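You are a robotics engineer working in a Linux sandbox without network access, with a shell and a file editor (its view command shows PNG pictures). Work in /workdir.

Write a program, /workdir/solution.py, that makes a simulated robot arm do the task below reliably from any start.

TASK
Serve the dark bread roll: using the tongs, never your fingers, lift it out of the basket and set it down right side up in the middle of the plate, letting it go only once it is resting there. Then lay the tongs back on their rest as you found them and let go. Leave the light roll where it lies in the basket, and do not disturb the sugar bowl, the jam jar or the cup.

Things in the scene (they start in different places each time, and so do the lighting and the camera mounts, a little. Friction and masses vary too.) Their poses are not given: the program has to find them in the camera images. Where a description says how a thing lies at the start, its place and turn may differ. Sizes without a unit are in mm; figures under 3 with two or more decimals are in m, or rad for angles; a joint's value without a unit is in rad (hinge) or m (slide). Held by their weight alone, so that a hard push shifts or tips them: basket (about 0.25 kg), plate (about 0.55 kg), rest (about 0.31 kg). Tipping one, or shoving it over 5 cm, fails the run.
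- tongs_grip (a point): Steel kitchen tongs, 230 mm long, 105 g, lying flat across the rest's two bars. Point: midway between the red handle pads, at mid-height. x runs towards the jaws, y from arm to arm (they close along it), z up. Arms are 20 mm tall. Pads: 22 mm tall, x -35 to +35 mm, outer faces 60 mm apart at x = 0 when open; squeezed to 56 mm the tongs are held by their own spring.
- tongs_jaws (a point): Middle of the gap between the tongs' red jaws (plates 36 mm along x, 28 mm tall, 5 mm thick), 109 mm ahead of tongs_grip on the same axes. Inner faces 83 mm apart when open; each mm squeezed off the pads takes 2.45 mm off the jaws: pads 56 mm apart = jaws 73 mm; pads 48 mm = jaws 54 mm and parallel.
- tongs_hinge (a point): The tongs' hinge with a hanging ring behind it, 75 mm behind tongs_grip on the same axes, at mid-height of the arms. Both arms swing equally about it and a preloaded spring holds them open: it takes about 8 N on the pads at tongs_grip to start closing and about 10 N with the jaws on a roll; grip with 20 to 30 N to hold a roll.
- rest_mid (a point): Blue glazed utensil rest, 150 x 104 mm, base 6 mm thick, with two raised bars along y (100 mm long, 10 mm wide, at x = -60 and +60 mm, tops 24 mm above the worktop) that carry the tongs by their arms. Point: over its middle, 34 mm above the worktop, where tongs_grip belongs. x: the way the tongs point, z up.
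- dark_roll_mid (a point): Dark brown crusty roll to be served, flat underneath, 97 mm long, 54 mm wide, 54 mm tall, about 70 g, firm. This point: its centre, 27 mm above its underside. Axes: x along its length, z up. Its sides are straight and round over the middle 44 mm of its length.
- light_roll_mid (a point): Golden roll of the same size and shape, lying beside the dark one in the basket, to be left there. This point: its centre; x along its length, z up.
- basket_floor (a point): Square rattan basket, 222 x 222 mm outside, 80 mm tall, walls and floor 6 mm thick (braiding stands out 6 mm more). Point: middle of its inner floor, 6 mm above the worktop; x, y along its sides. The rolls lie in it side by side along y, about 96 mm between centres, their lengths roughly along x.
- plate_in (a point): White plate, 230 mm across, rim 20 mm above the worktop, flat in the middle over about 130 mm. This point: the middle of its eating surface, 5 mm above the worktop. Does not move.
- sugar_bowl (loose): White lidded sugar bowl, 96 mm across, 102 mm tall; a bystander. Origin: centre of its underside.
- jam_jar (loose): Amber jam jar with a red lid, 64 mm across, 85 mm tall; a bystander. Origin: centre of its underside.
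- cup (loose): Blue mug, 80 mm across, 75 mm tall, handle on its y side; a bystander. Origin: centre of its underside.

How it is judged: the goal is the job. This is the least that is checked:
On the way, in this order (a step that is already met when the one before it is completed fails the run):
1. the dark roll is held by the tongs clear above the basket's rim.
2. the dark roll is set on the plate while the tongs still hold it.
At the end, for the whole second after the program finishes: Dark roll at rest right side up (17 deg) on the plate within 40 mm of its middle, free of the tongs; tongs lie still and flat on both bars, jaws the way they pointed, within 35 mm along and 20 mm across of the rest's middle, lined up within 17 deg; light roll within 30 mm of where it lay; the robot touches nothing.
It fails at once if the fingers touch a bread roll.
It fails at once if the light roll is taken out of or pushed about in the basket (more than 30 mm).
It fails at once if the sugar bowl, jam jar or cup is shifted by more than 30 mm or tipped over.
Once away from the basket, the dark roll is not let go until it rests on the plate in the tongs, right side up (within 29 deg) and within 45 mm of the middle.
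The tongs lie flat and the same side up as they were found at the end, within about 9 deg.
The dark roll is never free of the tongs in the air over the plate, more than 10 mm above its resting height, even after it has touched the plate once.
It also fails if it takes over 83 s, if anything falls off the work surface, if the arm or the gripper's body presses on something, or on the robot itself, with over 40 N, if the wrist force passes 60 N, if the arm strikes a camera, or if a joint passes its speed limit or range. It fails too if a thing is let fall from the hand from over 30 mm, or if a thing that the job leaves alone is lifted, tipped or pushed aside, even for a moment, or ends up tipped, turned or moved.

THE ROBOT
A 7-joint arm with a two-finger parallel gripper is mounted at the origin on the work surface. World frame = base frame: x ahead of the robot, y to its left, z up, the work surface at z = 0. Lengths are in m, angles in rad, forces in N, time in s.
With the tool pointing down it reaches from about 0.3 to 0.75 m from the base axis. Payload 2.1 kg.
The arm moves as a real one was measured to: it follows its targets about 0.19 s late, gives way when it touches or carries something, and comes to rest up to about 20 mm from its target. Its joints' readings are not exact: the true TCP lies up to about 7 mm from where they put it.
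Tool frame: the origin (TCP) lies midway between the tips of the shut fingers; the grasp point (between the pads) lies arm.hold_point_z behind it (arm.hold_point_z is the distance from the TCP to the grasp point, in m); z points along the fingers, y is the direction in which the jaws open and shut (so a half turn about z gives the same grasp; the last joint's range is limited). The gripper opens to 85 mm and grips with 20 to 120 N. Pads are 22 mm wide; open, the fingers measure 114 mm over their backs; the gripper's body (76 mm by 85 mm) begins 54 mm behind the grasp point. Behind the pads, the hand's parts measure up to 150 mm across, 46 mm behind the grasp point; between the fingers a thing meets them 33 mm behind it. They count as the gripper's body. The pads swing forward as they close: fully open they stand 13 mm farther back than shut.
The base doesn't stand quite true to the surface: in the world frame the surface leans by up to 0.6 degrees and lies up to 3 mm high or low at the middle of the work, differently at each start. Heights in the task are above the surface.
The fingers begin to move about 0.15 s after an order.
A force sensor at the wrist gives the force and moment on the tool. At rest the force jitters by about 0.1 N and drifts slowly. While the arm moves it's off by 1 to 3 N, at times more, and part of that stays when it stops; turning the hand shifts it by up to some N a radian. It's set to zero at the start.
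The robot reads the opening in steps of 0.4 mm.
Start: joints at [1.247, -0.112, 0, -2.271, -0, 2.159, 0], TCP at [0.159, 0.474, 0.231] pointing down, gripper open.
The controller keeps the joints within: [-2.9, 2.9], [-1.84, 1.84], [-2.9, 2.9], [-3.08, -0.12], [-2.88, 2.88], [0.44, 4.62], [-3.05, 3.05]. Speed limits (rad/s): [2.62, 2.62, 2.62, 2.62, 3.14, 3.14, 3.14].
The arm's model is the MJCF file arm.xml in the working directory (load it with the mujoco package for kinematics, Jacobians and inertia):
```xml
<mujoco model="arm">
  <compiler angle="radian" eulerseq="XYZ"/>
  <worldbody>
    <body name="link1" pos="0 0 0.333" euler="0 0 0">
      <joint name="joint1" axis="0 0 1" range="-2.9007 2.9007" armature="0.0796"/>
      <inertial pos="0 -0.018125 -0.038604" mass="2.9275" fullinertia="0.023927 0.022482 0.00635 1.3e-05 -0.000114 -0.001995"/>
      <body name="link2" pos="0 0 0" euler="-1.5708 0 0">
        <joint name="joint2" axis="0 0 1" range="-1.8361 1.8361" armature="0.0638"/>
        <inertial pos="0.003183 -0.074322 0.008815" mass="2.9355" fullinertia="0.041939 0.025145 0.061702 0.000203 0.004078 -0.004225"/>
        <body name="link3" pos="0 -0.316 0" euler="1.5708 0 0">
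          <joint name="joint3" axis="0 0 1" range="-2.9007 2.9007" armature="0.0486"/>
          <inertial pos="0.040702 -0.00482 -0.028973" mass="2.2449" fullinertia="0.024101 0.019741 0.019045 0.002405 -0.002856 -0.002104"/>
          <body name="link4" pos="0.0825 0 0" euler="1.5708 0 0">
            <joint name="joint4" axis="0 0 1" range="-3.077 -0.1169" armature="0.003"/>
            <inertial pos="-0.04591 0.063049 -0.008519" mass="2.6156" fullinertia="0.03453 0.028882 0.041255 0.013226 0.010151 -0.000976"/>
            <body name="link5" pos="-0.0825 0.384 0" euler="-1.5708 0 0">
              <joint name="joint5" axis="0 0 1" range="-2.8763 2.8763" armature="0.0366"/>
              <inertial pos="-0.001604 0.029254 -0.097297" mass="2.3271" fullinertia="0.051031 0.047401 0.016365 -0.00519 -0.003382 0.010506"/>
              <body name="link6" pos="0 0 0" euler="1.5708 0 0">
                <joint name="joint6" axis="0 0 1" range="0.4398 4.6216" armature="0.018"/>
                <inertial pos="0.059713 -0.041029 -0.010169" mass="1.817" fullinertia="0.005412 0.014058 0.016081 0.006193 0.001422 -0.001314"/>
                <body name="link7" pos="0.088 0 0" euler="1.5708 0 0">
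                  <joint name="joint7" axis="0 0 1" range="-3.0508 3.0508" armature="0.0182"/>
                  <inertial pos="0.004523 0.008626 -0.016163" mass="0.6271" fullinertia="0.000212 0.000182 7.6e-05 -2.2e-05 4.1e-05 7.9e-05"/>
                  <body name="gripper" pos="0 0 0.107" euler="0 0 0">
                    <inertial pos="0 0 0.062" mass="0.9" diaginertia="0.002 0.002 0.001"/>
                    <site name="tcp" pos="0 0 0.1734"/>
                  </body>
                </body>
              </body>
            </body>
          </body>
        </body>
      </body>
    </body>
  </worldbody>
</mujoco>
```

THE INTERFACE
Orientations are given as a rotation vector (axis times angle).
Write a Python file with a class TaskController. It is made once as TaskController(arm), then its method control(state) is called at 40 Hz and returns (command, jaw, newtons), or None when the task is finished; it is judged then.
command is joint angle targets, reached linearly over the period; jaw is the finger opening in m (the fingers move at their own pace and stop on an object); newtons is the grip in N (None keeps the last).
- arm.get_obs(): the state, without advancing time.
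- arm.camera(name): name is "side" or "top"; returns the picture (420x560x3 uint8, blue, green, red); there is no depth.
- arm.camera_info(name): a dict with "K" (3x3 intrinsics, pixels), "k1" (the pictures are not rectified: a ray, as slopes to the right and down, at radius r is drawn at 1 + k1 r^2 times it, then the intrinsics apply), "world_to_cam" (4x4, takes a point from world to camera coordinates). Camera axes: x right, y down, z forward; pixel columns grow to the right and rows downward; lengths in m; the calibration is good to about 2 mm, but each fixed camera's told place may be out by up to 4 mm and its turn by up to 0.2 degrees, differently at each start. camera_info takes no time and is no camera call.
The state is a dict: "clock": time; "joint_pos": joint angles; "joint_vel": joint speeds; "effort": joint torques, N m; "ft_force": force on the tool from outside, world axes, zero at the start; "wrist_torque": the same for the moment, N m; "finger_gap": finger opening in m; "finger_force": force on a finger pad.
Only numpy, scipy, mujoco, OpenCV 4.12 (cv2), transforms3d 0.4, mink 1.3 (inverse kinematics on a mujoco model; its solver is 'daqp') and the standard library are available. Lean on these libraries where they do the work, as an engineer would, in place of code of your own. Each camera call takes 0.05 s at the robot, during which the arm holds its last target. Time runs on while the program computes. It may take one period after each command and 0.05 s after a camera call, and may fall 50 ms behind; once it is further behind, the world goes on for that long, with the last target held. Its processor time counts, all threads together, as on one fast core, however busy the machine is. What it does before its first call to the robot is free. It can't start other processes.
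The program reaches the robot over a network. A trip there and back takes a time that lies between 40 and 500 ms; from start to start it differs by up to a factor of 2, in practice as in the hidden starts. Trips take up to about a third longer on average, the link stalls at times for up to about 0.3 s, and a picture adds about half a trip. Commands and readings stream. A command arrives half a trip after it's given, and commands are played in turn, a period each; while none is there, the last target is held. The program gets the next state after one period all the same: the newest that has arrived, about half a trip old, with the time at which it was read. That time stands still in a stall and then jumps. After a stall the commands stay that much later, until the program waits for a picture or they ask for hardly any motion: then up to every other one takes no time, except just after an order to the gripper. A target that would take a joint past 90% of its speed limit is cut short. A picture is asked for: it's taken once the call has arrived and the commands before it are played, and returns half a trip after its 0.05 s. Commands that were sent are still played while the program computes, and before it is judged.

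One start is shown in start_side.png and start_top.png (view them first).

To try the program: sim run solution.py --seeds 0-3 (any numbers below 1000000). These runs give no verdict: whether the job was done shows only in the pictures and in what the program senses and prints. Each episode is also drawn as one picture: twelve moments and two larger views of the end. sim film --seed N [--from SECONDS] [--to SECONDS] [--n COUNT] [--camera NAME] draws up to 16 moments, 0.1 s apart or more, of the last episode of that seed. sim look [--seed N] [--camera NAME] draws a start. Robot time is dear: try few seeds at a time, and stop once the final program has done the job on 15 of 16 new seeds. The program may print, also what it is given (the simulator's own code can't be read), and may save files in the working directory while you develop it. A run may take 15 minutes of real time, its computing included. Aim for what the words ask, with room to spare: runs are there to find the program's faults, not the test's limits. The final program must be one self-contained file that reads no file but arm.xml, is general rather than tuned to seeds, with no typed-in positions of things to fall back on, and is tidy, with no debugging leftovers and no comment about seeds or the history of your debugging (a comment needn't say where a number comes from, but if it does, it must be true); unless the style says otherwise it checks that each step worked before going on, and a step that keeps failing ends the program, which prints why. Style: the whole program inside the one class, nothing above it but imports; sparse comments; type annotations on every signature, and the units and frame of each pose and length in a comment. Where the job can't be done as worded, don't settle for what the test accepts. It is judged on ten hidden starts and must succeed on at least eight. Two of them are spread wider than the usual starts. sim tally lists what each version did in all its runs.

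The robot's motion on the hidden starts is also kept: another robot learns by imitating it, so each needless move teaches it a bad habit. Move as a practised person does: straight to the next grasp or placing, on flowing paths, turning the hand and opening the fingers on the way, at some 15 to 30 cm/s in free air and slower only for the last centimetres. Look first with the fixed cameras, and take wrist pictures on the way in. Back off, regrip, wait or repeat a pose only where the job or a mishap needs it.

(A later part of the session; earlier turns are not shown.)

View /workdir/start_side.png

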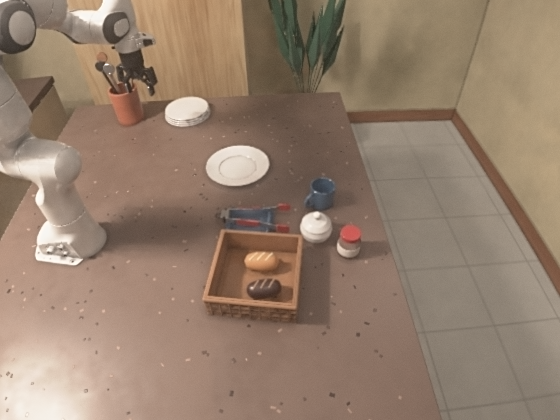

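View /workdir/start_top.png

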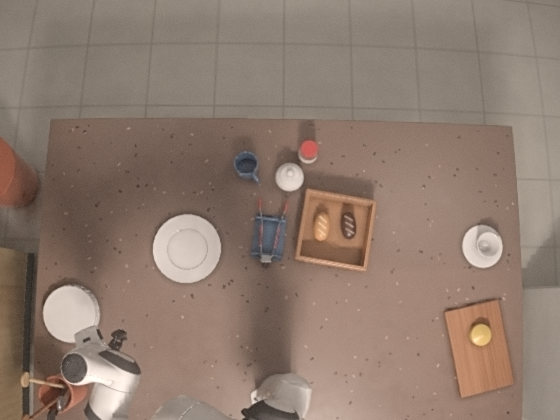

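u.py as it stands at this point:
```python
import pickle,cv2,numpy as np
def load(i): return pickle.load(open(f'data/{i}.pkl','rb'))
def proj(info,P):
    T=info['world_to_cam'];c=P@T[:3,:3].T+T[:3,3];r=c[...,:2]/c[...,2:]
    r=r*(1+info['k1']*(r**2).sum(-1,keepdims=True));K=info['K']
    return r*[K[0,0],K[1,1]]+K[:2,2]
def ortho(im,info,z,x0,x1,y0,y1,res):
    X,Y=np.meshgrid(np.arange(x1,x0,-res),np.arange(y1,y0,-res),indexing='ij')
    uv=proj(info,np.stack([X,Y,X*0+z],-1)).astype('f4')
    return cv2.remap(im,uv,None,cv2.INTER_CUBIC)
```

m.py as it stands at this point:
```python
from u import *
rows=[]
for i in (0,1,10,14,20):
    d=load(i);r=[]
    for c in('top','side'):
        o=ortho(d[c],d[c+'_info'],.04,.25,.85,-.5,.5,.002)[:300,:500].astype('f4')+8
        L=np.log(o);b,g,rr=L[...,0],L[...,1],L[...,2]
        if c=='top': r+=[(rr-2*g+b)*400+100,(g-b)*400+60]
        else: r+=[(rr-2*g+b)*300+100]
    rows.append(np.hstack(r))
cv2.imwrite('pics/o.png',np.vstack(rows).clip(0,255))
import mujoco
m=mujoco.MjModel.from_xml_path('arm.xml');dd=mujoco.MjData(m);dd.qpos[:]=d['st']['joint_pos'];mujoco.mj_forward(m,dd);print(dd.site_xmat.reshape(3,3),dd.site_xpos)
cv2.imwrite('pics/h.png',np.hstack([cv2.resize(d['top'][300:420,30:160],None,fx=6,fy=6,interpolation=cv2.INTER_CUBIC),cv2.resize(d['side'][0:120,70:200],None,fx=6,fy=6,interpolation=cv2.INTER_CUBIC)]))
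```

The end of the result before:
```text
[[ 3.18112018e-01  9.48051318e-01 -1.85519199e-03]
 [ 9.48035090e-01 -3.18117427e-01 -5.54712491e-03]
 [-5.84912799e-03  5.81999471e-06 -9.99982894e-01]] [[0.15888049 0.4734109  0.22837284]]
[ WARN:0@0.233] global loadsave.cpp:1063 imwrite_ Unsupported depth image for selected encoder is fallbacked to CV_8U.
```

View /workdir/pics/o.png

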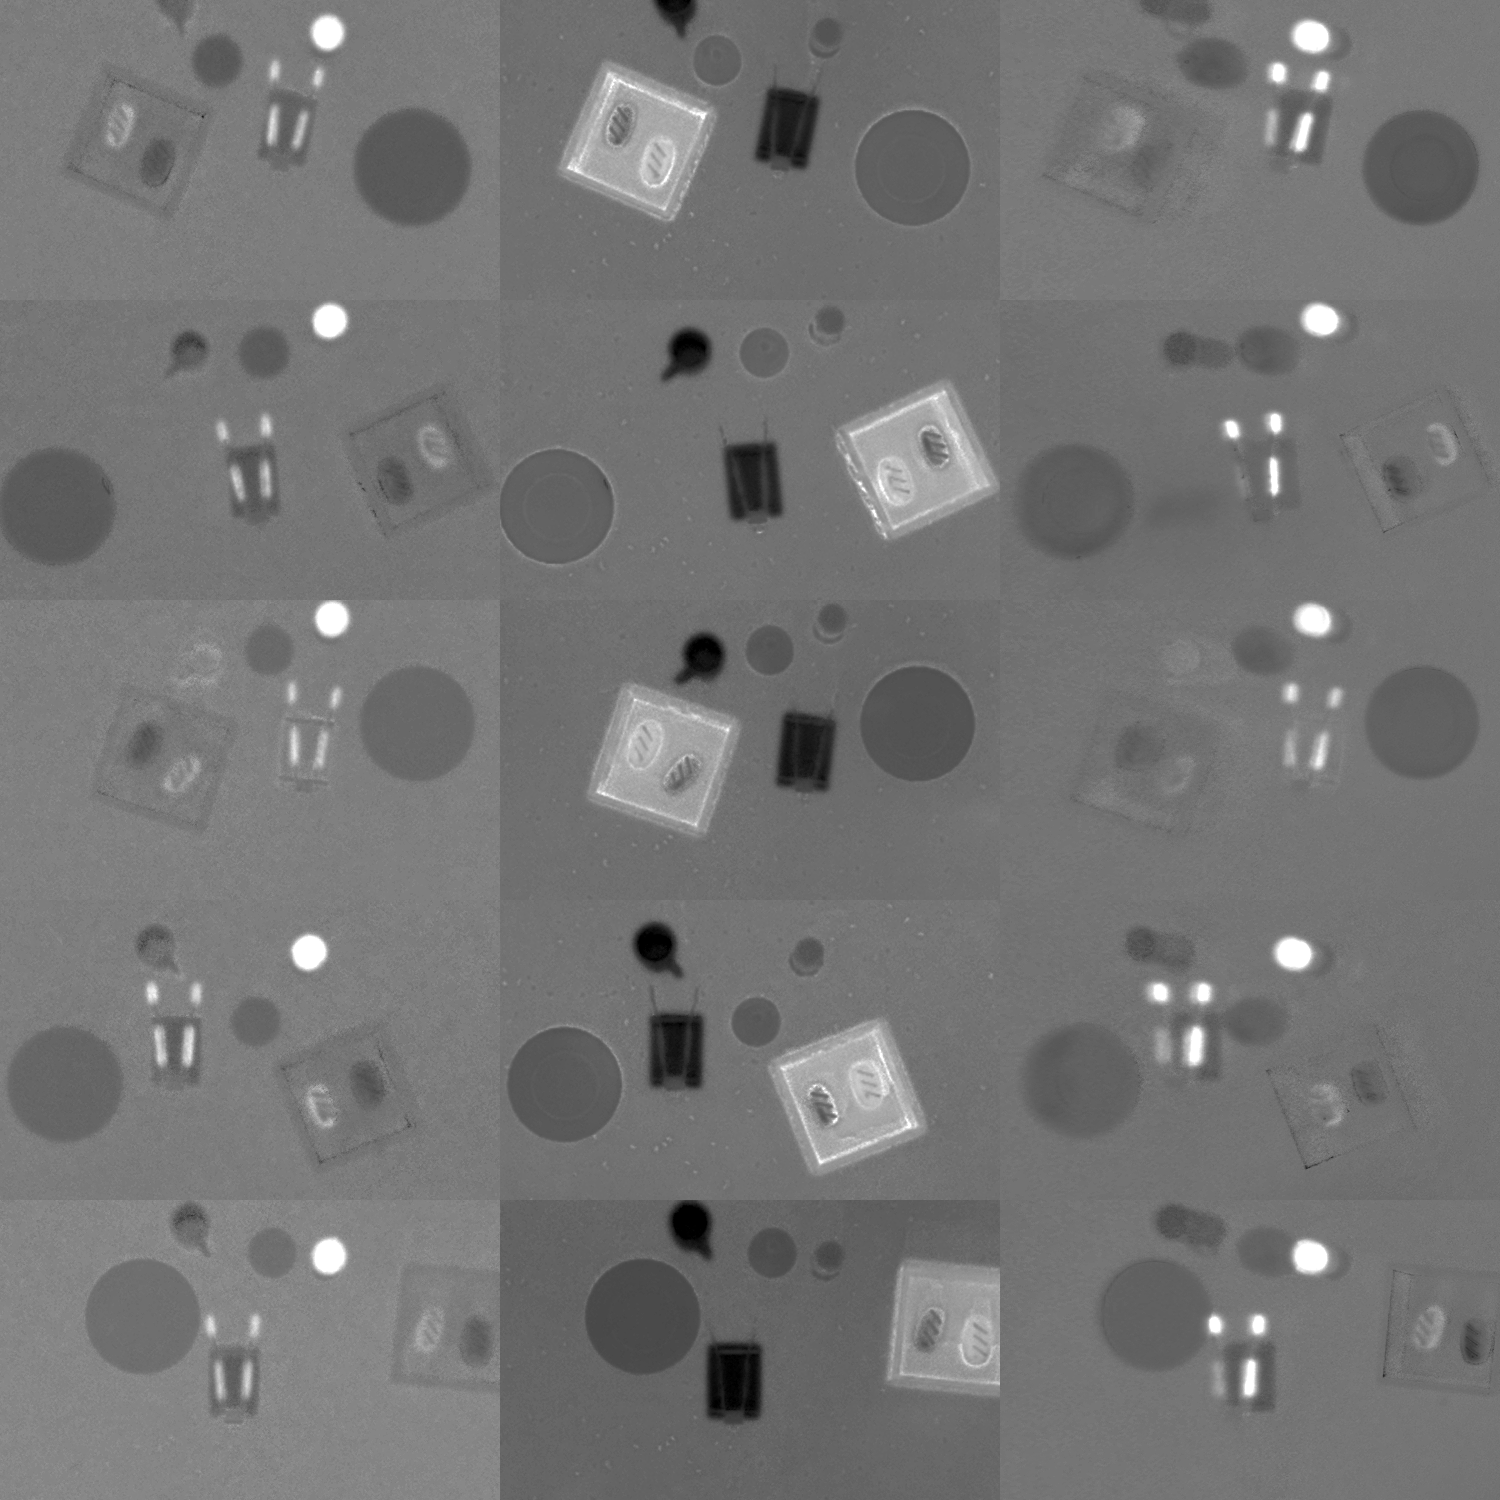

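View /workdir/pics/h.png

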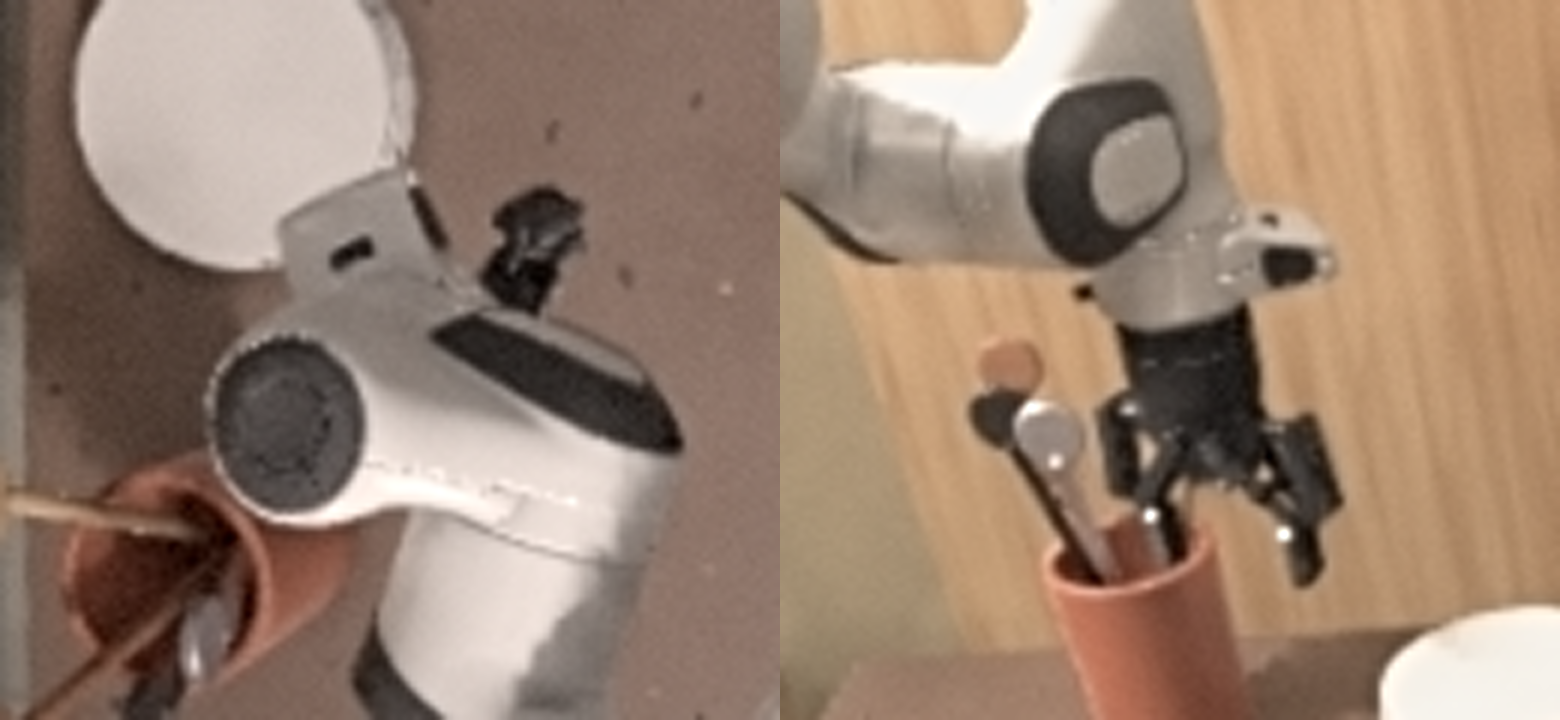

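```bash
cd /workdir; cat > solution.py <<'E'
import itertools
from collections.abc import Callable, Generator

import cv2
import mink
import mujoco
import numpy as np
from scipy.interpolate import CubicSpline
from scipy.optimize import minimize
from scipy.spatial.transform import Rotation


class TaskController:
    #VISION
    # Shapes are lists of convex parts, each an array of points (m) in the thing's own frame.

    @staticmethod
    def _pose(position: np.ndarray, yaw: float = 0.0, pitch: float = 0.0) -> np.ndarray:
        """4x4 pose at a position (m), turned by yaw about z, then pitched nose down (rad)."""
        pose = np.eye(4)
        pose[:3, :3] = Rotation.from_euler("ZY", [yaw, pitch]).as_matrix()
        pose[:3, 3] = position
        return pose

    @staticmethod
    def _apply(pose: np.ndarray, points: np.ndarray) -> np.ndarray:
        return points @ pose[:3, :3].T + pose[:3, 3]

    @staticmethod
    def _yaw(pose: np.ndarray) -> float:
        return float(np.arctan2(-pose[0, 1], pose[1, 1]))

    @staticmethod
    def _box(x: float, y: float, z: float) -> np.ndarray:
        """Corners of a centred box with these sides (m)."""
        return np.array(list(itertools.product((-0.5, 0.5), repeat=3))) * [x, y, z]

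    def _tongs_shape(self, gap: float) -> list[np.ndarray]:
        """The two red jaws, then the two red pads, in the tongs frame with the pads gap (m) apart."""
        jaws, pads = [], []
        for side in (-1, 1):
            swing = side * (gap - 0.048) / (2 * 0.075)
            jaw_y = side * (0.054 + 2.45 * (gap - 0.048) + 0.005) / 2
            jaws.append(self._apply(self._pose([0.109, jaw_y, 0], swing), self._box(0.036, 0.005, 0.028)))
            pads.append(self._apply(self._pose([0, side * (gap - 0.006) / 2, 0], swing), self._box(0.07, 0.006, 0.022)))
        return jaws + pads

    @staticmethod
    def _roll_shape() -> list[np.ndarray]:
        turn, rise = np.meshgrid(np.linspace(0, 2 * np.pi, 24, endpoint=False) + 0.01, np.linspace(-1.2, 1.2, 9))
        ball = np.stack([np.cos(turn) * np.cos(rise), np.sin(turn) * np.cos(rise), np.sin(rise)], -1).reshape(-1, 3)
        return [0.027 * ball + np.sign(ball) * [0.0215, 0, 0]]

    @staticmethod
    def _plate_shape() -> list[np.ndarray]:
        turn = np.linspace(0, 2 * np.pi, 48, endpoint=False)
        return [0.115 * np.stack([np.cos(turn), np.sin(turn), 0 * turn], -1)]

    def _look(self, name: str) -> dict:
        """A camera's calibration, with its picture as one channel per colour of interest."""
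        view = dict(self.arm.camera_info(name))
        picture = self.arm.camera(name).astype(np.float32)
        blue, green, red = cv2.split(np.log(picture + 8))
        view["red"] = red - 2 * green + blue
        view["yellow"] = green - blue
        view["bright"] = green
        view["dark"] = cv2.dilate(cv2.erode(-red, None, iterations=0), None)
        view["dark"] = cv2.morphologyEx(picture[..., 0] - picture[..., 2], cv2.MORPH_CLOSE, np.ones((3, 3)))
        view["shift"] = self.shift[name]
        return view

    def _project(self, view: dict, points: np.ndarray) -> np.ndarray:
        """Pixels (column, row) of world points (m)."""
        local = self._apply(view["world_to_cam"], points + view["shift"])
        slope = local[..., :2] / local[..., 2:]
        slope = slope * (1 + view["k1"] * np.sum(slope**2, -1, keepdims=True))
        return slope @ view["K"][:2, :2].T + view["K"][:2, 2]

    @staticmethod
    def _draw(outlines: list[np.ndarray], size: tuple[int, int], blur: float) -> np.ndarray:
        """Soft silhouette of convex parts, given in pixels, on a (width, height) canvas."""
        fine = np.zeros((4 * size[1], 4 * size[0]), np.uint8)
        for outline in outlines:
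            corners = np.round((4 * outline + 1.5) * 16).astype(np.int32)
            cv2.fillConvexPoly(fine, cv2.convexHull(corners), 255, cv2.LINE_AA, 4)
        coarse = cv2.resize(fine, size, interpolation=cv2.INTER_AREA).astype(np.float32) / 255
        return cv2.GaussianBlur(coarse, (0, 0), blur)

    def _search(self, view: dict, colour: str, shape: list[np.ndarray], centre: np.ndarray, span: tuple[float, float],
                yaws: np.ndarray) -> np.ndarray:
        """Rough world pose of a shape lying level, within span (x, y; m) of a world point (m)."""
        cell = 0.005
        half = np.ceil(np.linalg.norm(np.vstack(shape)[:, :2], axis=1).max() / cell).astype(int) + 3
        xs, ys = (c + cell * np.arange(-half - int(s / cell), half + int(s / cell) + 1) for c, s in zip(centre, span))
        grid = np.stack(np.broadcast_arrays(xs[None], ys[:, None], centre[2]), -1)
        pixels = self._project(view, grid).astype(np.float32)
        plan = cv2.remap(view[colour], pixels, None, cv2.INTER_LINEAR, borderMode=cv2.BORDER_REPLICATE)
        best_score, best = -np.inf, None
        for yaw in yaws:
            turn = self._pose(np.zeros(3), yaw)
            outlines = [self._apply(turn, part)[:, :2] / cell + half for part in shape]
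            template = self._draw(outlines, (2 * half + 1, 2 * half + 1), 1.0)
            around = cv2.dilate((template > 0.2).astype(np.float32), np.ones((7, 7)))
            template = around * (template - template[around > 0].mean())
            _, score, _, (i, j) = cv2.minMaxLoc(cv2.matchTemplate(plan, template / np.linalg.norm(template), cv2.TM_CCORR))
            if score > best_score:
                best_score, best = score, self._pose(grid[j + half, i + half], yaw)
        return best

    def _fit(self, view: dict, colour: str, shape: list[np.ndarray], pose: np.ndarray, axes: np.ndarray,
             turn: bool = False, reach: float = 0.0) -> tuple[np.ndarray, float]:
        """Slides a world pose along two world axes (and turns it about z) until its silhouette matches the picture.

        Starts from the best place within reach (m). Returns the pose and the correlation.
        """
        def moved(step: np.ndarray) -> np.ndarray:
            result = self._pose(np.zeros(3), 10 * step[2] if turn else 0.0) @ pose
            result[:3, 3] = pose[:3, 3] + step[:2] @ axes
            return result

        def outlines(step: np.ndarray) -> list[np.ndarray]:
            at = moved(step)
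            return [self._project(view, self._apply(at, part)) for part in shape]

        step = np.zeros(3 if turn else 2)
        pixels = np.vstack(outlines(step))
        margin = 9 + int(500 * reach)
        corner = np.floor(pixels.min(0)).astype(int) - margin
        size = tuple(int(v) for v in np.ceil(pixels.max(0)) - corner + margin)
        patch = cv2.getRectSubPix(view[colour], size, tuple(corner + (np.array(size) - 1) / 2))

        def draw(step: np.ndarray) -> np.ndarray:
            return self._draw([outline - corner for outline in outlines(step)], size, 1.1)

        def mismatch(step: np.ndarray, window: np.ndarray | None = None) -> float:
            model = draw(step)
            window = surround(model) if window is None else window
            a, b = model[window] - model[window].mean(), patch[window] - patch[window].mean()
            return -float(a @ b / (np.linalg.norm(a) * np.linalg.norm(b) + 1e-9))

        def surround(model: np.ndarray) -> np.ndarray:
            return cv2.dilate((model > 0.2).astype(np.uint8), np.ones((7, 7))) > 0

        if reach:
            ticks = np.arange(-reach, reach + 1e-6, 0.006)
            step = min((np.array([a, b, 0])[:len(step)] for a in ticks for b in ticks), key=mismatch)
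        for spread in (0.005, 0.002):
            simplex = step + np.vstack([np.zeros(len(step)), spread * np.eye(len(step))])
            result = minimize(mismatch, step, (surround(draw(step)),), method="Nelder-Mead",
                              options={"initial_simplex": simplex, "xatol": 2e-4, "fatol": 1e-3, "maxfev": 70})
            step = result.x
        return moved(step), -result.fun
E
cat > v.py <<'E'
from u import *
import time,sys
from solution import TaskController as TC
class A:
    def __init__(s,d):s.d=d
    def camera(s,n):return s.d[n]
    def camera_info(s,n):return s.d[n+'_info']
cv2.setNumThreads(1)
XY=np.eye(3)[:2];tiles=[]
for i in range(24):
    c=TC();c.arm=A(load(i));c.shift={'top':0,'side':0};t0=time.process_time()
    top,side=c._look('top'),c._look('side')
    def find(col,sh,cen,span,yaws):
        p=c._search(top,col,sh,np.array(cen),span,np.radians(yaws));return c._fit(top,col,sh,p,XY,len(yaws)>1)
    S=(.28,.58);ts=c._tongs_shape(.06);bs=[c._box(.23,.23,.08)];rs=c._roll_shape();ps=c._plate_shape()
    T,s1=find('red',ts,[.53,0,.034],S,np.arange(-90,91,6))
    B,s2=find('yellow',bs,[.53,0,.04],S,np.arange(-45,45,7.5))
    P,s3=find('bright',ps,[.53,0,.02],S,[0])
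    D,s4=find('dark',rs,[*B[:2,3],.033],(.075,.075),np.arange(-90,90,10))
    L,s5=find('bright',rs,[*(2*B[:2,3]-D[:2,3]),.033],(.04,.04),np.arange(-90,90,10))
    Ts,s6=c._fit(side,'red',ts[:2],T,XY,reach=.012)
    Ps,s7=c._fit(side,'bright',ps,P,XY)
    Bs,s8=c._fit(side,'yellow',bs,B,XY)
    f=lambda M:np.round([*(M[:2,3]*1e3),np.degrees(c._yaw(M))]).astype(int)
    iB=np.linalg.inv(B);d=lambda a,b:np.round((a-b)[:2,3]*1e3,1)
    print(i,f(T),f(B),f(P)[:2],'D',f(iB@D),'L',f(iB@L),np.round([s1,s2,s3,s4,s5,s6,s7,s8],2),d(Ts,T),d(Ps,P),d(Bs,B),round(time.process_time()-t0,2))
    k=6;im=cv2.resize(c.arm.d['top'],None,fx=k,fy=k,interpolation=cv2.INTER_CUBIC)
    for M,sh in((T,ts),(B,bs),(P,ps),(D,rs),(L,rs)):
        for p in sh: cv2.polylines(im,[cv2.convexHull(((c._project(top,c._apply(M,p))+.5)*k).astype('i4'))],True,(0,255,0),1)
    cr=lambda M,w:cv2.getRectSubPix(im,(w,500),tuple((c._project(top,M[:3,3])*k).tolist()))
    tiles.append(cv2.resize(np.hstack([cr(B,500),cr(T,260)]),None,fx=.6,fy=.6,interpolation=cv2.INTER_AREA))
cv2.imwrite('pics/o.png',np.vstack([np.hstack(tiles[4*r:4*r+4]) for r in range(6)]))
E
OMP_NUM_THREADS=1 python v.py
```

View /workdir/pics/o.png

```text
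0 [596 -72 -10] [564 221 -23] [ 517 -328] D [23 53 11] L [-18 -43   3] [0.84 0.65 0.96 0.91 0.77 0.97 0.95 0.67] [-5.6 -2.5] [-4.7 -1.1] [-5.   2.7] 0.22
1 [487  -3   8] [ 526 -328   25] [439 392] D [ 12 -50  -5] L [-14  40 -11] [0.76 0.68 0.95 0.94 0.72 0.94 0.94 0.61] [  3.6 -13.1] [  3.3 -11. ] [  4.7 -15.3] 0.22
2 [569 -15  -5] [562 224 -16] [ 621 -287] D [ -4 -55   3] L [ 2 43 -2] [0.8  0.66 0.97 0.87 0.8  0.95 0.96 0.66] [-3.8  0.8] [-2.4  1.5] [-8.6  1.8] 0.21
3 [492  36  -9] [ 534 -203    8] [550 344] D [-24  48  -4] L [  3 -49  -7] [0.88 0.65 0.95 0.9  0.71 0.94 0.95 0.6 ] [-0.9 -2.4] [ 1.  -3.3] [ 2.4 -6.3] 0.21
4 [562 -82   4] [555 240 -29] [ 579 -384] D [ 19 -40  -8] L [ 1 46 -2] [0.85 0.67 0.96 0.91 0.78 0.96 0.96 0.66] [1.6 2.4] [2.7 3.3] [-3.5  9.4] 0.21
5 [576 -17   2] [ 417 -324   -1] [555 302] D [ 22  55 -10] L [  9 -41  -4] [0.85 0.6  0.88 0.92 0.66 0.95 0.87 0.57] [-0.3 -0.5] [-0.7  5.4] [ 7.3 -7.3] 0.2
6 [479 107   4] [613 344  18] [ 463 -333] D [ 13 -61  -6] L [ -9  35 -19] [0.84 0.63 0.93 0.82 0.79 0.97 0.94 0.64] [4. 5.] [0.8 8.5] [-0.5 13.1] 0.22
7 [521  93  -9] [ 514 -166    7] [506 416] D [-15  48  -4] L [ -5 -55 -10] [0.85 0.69 0.95 0.83 0.7  0.97 0.95 0.6 ] [-4.4  2.4] [-3.6  8.8] [-5.6 -0.7] 0.2
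8 [491 -54   6] [626 218 -11] [ 561 -269] D [-4 45 -2] L [ -3 -46   1] [0.84 0.69 0.96 0.96 0.76 0.97 0.97 0.68] [-1.6 -4.8] [-1.  -2.1] [ 0.1 -0.7] 0.21
9 [548  18  -3] [ 610 -287   -8] [482 325] D [ 15 -48  -9] L [ 0 46 -1] [0.84 0.61 0.91 0.91 0.81 0.96 0.91 0.62] [-9.7 -0.2] [-10.8   1.1] [ 0.7 -2.3] 0.21
10 [ 554 -116   -6] [532 173 -19] [ 605 -338] D [-18 -46 -20] L [ 9 44 -6] [0.92 0.69 0.95 0.92 0.82 0.96 0.95 0.68] [-1.9  5.4] [-0.3  4.7] [-9.2 12.7] 0.21
11 [512 -30  10] [484 369   4] [ 388 -326] D [-24 -54   5] L [-2 51 11] [0.83 0.64 0.94 0.78 0.8  0.95 0.93 0.66] [5.2 0.9] [5.9 0.8] [2.  6.7] 0.19
12 [ 793 -113   66] [ 433 -222   12] [559 334] D [15 47 -9] L [-13 -49  -2] [0.38 0.67 0.94 0.94 0.79 0.27 0.94 0.63] [10.  -8.7] [-8.5 -0.4] [-2.9 -5.8] 0.22
13 [582 113  -4] [ 400 -218    2] [622 314] D [ 23  53 -18] L [ -3 -41   6] [0.88 0.64 0.91 0.87 0.7  0.95 0.91 0.59] [-7.   0.3] [-6.3  3.2] [-2.5 -0.6] 0.17
14 [557 153   0] [ 460 -191   22] [482 378] D [ 1 59 -6] L [-14 -38 -16] [0.81 0.66 0.87 0.88 0.65 0.96 0.84 0.61] [-0.  -7.5] [ 1.2 -7.2] [ 1.2 -7.1] 0.17
15 [564 -16  -2] [641 197 -19] [ 628 -329] D [ 10 -46  16] L [ 1 54  4] [0.82 0.72 0.95 0.94 0.75 0.93 0.91 0.64] [-0.3 -5.6] [ 0.1 -5.2] [-2.2  1.2] 0.25
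16 [475  51   8] [ 586 -282    6] [412 375] D [-9 43 -7] L [ -4 -44   3] [0.77 0.65 0.9  0.9  0.76 0.95 0.9  0.55] [-1.   3.1] [-0.8  3.9] [1.6 3.1] 0.25
17 [554 -21  -6] [438 214 -18] [ 457 -266] D [-8 38 24] L [ 17 -50   0] [0.86 0.7  0.94 0.94 0.86 0.97 0.95 0.65] [ 3.2 -7.2] [ 4.4 -6.6] [ 0.4 -6.7] 0.25
18 [532  -7  -6] [ 544 -221   -1] [446 227] D [-14 -42  -5] L [-19  49   4] [0.82 0.56 0.93 0.91 0.86 0.84 0.94 0.57] [-1.8  8.3] [-1.9  6. ] [2.5 0.1] 0.26
19 [547   4  -8] [ 515 -239  -11] [407 312] D [ -4 -45  -5] L [ 11  38 -10] [0.81 0.7  0.94 0.89 0.7  0.95 0.94 0.61] [-3.3 -5.1] [-1.2 -2.5] [-2.6 -8.9] 0.26
20 [491  34   0] [ 594 -406   -6] [619 218] D [-16  51 -10] L [-18 -53  -3] [0.8  0.73 0.95 0.84 0.78 0.93 0.93 0.54] [ 1.1 -2.2] [ 1.7 -0.1] [2.4 4.1] 0.25
21 [594  82  -3] [533 364 -16] [ 573 -353] D [ 8 52  9] L [-16 -43 -11] [0.85 0.73 0.95 0.91 0.79 0.97 0.94 0.64] [ -9.2 -10.4] [-7.1 -4.5] [-6.1 -5.4] 0.25
22 [544  97  -2] [ 575 -183   33] [583 312] D [-24 -53   3] L [ -2  30 -37] [0.81 0.67 0.94 0.8  0.64 0.97 0.97 0.7 ] [-2.5 -1.8] [-2.6  2.3] [-5.4 -4.5] 0.26
23 [514  49  -9] [653 276  -2] [ 593 -187] D [-32 -40 -21] L [11 47  1] [0.84 0.65 0.95 0.93 0.79 0.97 0.95 0.67] [-7.9 -0.4] [-5.   4.6] [-3.1  3.2] 0.24
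```

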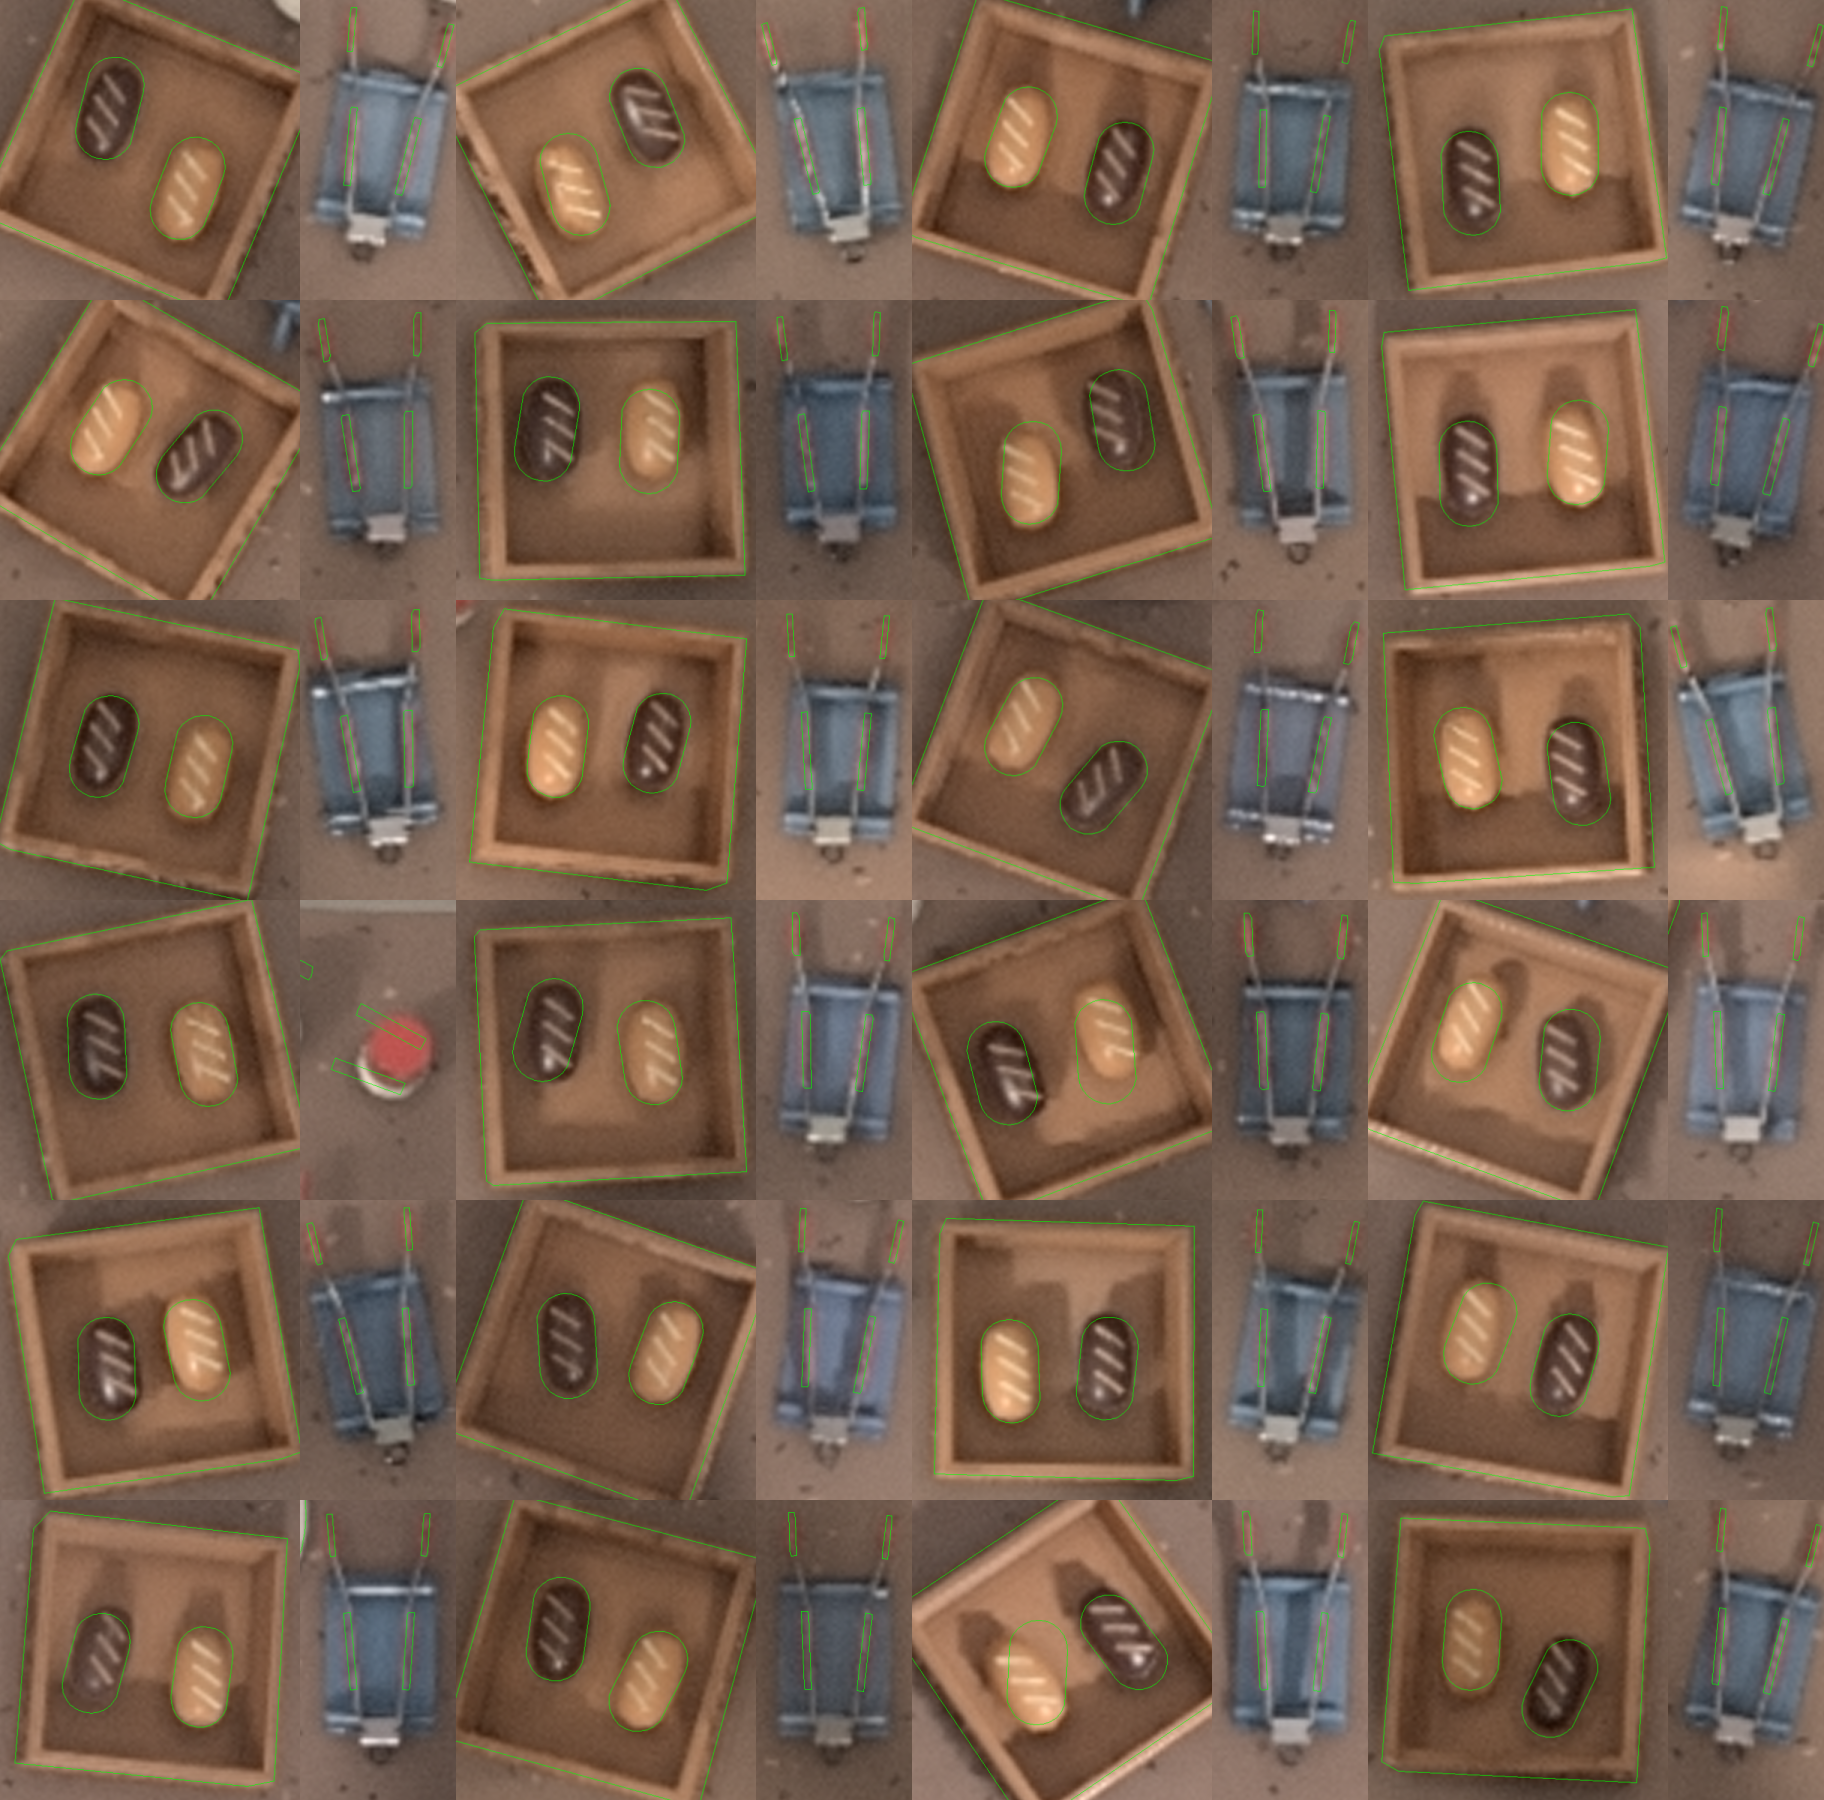

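```bash
cd /workdir; cat > idn.py <<'E'
import numpy as np, pickle, mujoco, mink, os
from scipy.spatial.transform import Rotation as R
class TaskController:
    def __init__(s, arm):
        s.arm=arm; s.m=mujoco.MjModel.from_xml_path('arm.xml'); s.c=mink.Configuration(s.m); s.g=None; s.log=[]
    def ik(s,p):
        T=np.eye(4);T[:3,:3]=R.from_euler('ZY',p[3:]).as_matrix()@np.diag([1,-1,-1]);T[:3,3]=p[:3]
        s.t.set_target(mink.SE3.from_matrix(T))
        for _ in range(2): s.c.integrate_inplace(mink.solve_ik(s.c,[s.t,s.p],.025,'daqp',1e-6),.025)
        return s.c.q
    def run(s,st):
        s.c.update(st['joint_pos']); s.t=mink.FrameTask('tcp','site',1,.5); s.p=mink.PostureTask(s.m,[0,0,.02,0,0,0,0]); s.p.set_target(np.zeros(7))
        p=np.array([.159,.473,.228,1.247,0])
        for g,T,w in [([.53,0,.2,0,-.35],2.5,1),([.53,0,.14,0,-.35],1,1),([.53,.003,.14,0,-.35],.2,.8),([.53,.006,.14,0,-.35],.2,.8),([.53,0,.14,0,-.35],.2,.8),([.53,0,.137,0,-.35],.2,.8),([.53,0,.143,0,-.35],.2,.8),([.5,-.25,.25,0,.5],2,1),([.5,-.25,.19,0,.5],2,1)]:
            g=np.array(g)
            for u in np.r_[np.linspace(0,1,int(T*40)),np.ones(int(w*40))]:
                yield s.ik(p+(g-p)*u**3*(10-15*u+6*u*u))
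            p=g
    def control(s, st):
        if s.g is None: s.g=s.run(st)
        q=next(s.g,None)
        if q is None:
            pickle.dump(s.log,open(f'idn{len([f for f in os.listdir(".") if f.startswith("idn") and f.endswith("pkl")])}.pkl','wb')); return None
        s.log.append((q,st)); return q,.085,None
E
sim run idn.py --seeds 0-1; python -c "import matplotlib; print('mpl')"; cat > pl.py <<'E'
import numpy as np,cv2
def plot(panels,fn,W=1700,H=230):
    ims=[]
    for title,t,Y in panels:
        Y=np.array(Y).reshape(len(t),-1);t=np.array(t);im=np.full((H,W,3),255,'u1');lo,hi=Y.min(),Y.max()+1e-9
        X=50+(t-t[0])/(t[-1]-t[0])*(W-60);fy=lambda y:H-15-(y-lo)/(hi-lo)*(H-30)
        for s in range(int(np.ceil(t[0])),int(t[-1])+1):
            x=int(50+(s-t[0])/(t[-1]-t[0])*(W-60));cv2.line(im,(x,0),(x,H),(225,)*3);cv2.putText(im,str(s),(x,H-2),0,.4,(0,0,0))
        st=10**np.floor(np.log10((hi-lo)/2));st*=(1 if (hi-lo)/st<8 else 2 if (hi-lo)/st<14 else 5)
        for y in np.arange(np.ceil(lo/st),hi/st)*st:
            cv2.line(im,(50,int(fy(y))),(W,int(fy(y))),(215,)*3);cv2.putText(im,f'{y:.3g}',(0,int(fy(y))+4),0,.4,(0,0,0))
        for k,c in zip(range(Y.shape[1]),[(0,0,255),(0,160,0),(255,0,0),(0,170,220),(200,0,200),(200,200,0),(0,0,0)]):
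            cv2.polylines(im,[np.c_[X,fy(Y[:,k])].astype('i4')],False,c,1,cv2.LINE_AA)
        cv2.putText(im,title,(60,14),0,.5,(0,0,0));ims.append(im)
    cv2.imwrite(fn,np.vstack(ims))
import mujoco
m=mujoco.MjModel.from_xml_path('arm.xml');d=mujoco.MjData(m)
def fk(q):
    d.qpos[:]=q;mujoco.mj_kinematics(m,d);return d.site_xpos[0].copy()
E
cat > a.py <<'E'
from pl import *
import pickle
P=[]
for i in (0,1):
    L=pickle.load(open(f'idn{i}.pkl','rb'));Q=np.array([l[0] for l in L]);g=lambda k:np.array([l[1][k] for l in L]);M=g('joint_pos');t=np.arange(len(L))/40
    k=min(range(4,25),key=lambda k:np.std(Q[:-k]-M[k:],0).sum());print(k,np.round((g('clock')-t)[::30],3))
    P+=[('joint err mrad',t[k:],1e3*(M[k:]-Q[:-k])),('tcp err mm',t[k:],[1e3*(fk(a)-fk(b)) for a,b in zip(M[k:],Q[:-k])]),('F',t,g('ft_force')),('T',t,g('wrist_torque'))]
plot(P,'pics/p.png')
E
python a.py
```

View /workdir/pics/p.png

```text
seed 0: ran (17.87 s)
  peaks (forces smoothed over 0.04 s; joint_speed as a share of its limit): {'wrist_N': 1.17, 'joint_speed': 0.43}
seed 1: ran (17.85 s)
  peaks (forces smoothed over 0.04 s; joint_speed as a share of its limit): {'wrist_N': 1.18, 'joint_speed': 0.43}
seed 0 drawn, picture: /workdir/pics/film_26_0.png
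seed 1 drawn, picture: /workdir/pics/film_26_1.png
2 run
15 [ 0.    -0.042 -0.033 -0.042 -0.033 -0.033 -0.042 -0.042 -0.033 -0.033
 -0.033 -0.033 -0.033 -0.042 -0.042 -0.042 -0.042 -0.042 -0.042 -0.042
 -0.042 -0.05 ]
14 [ 0.    -0.033 -0.042 -0.033 -0.05  -0.033 -0.042 -0.033 -0.033 -0.042
 -0.033 -0.042 -0.033 -0.033 -0.033 -0.033 -0.042 -0.033 -0.033 -0.033
 -0.042 -0.033]
Traceback (most recent call last):
  File "<string>", line 1, in <module>
    import matplotlib; print('mpl')
    ^^^^^^^^^^^^^^^^^
ModuleNotFoundError: No module named 'matplotlib'
```

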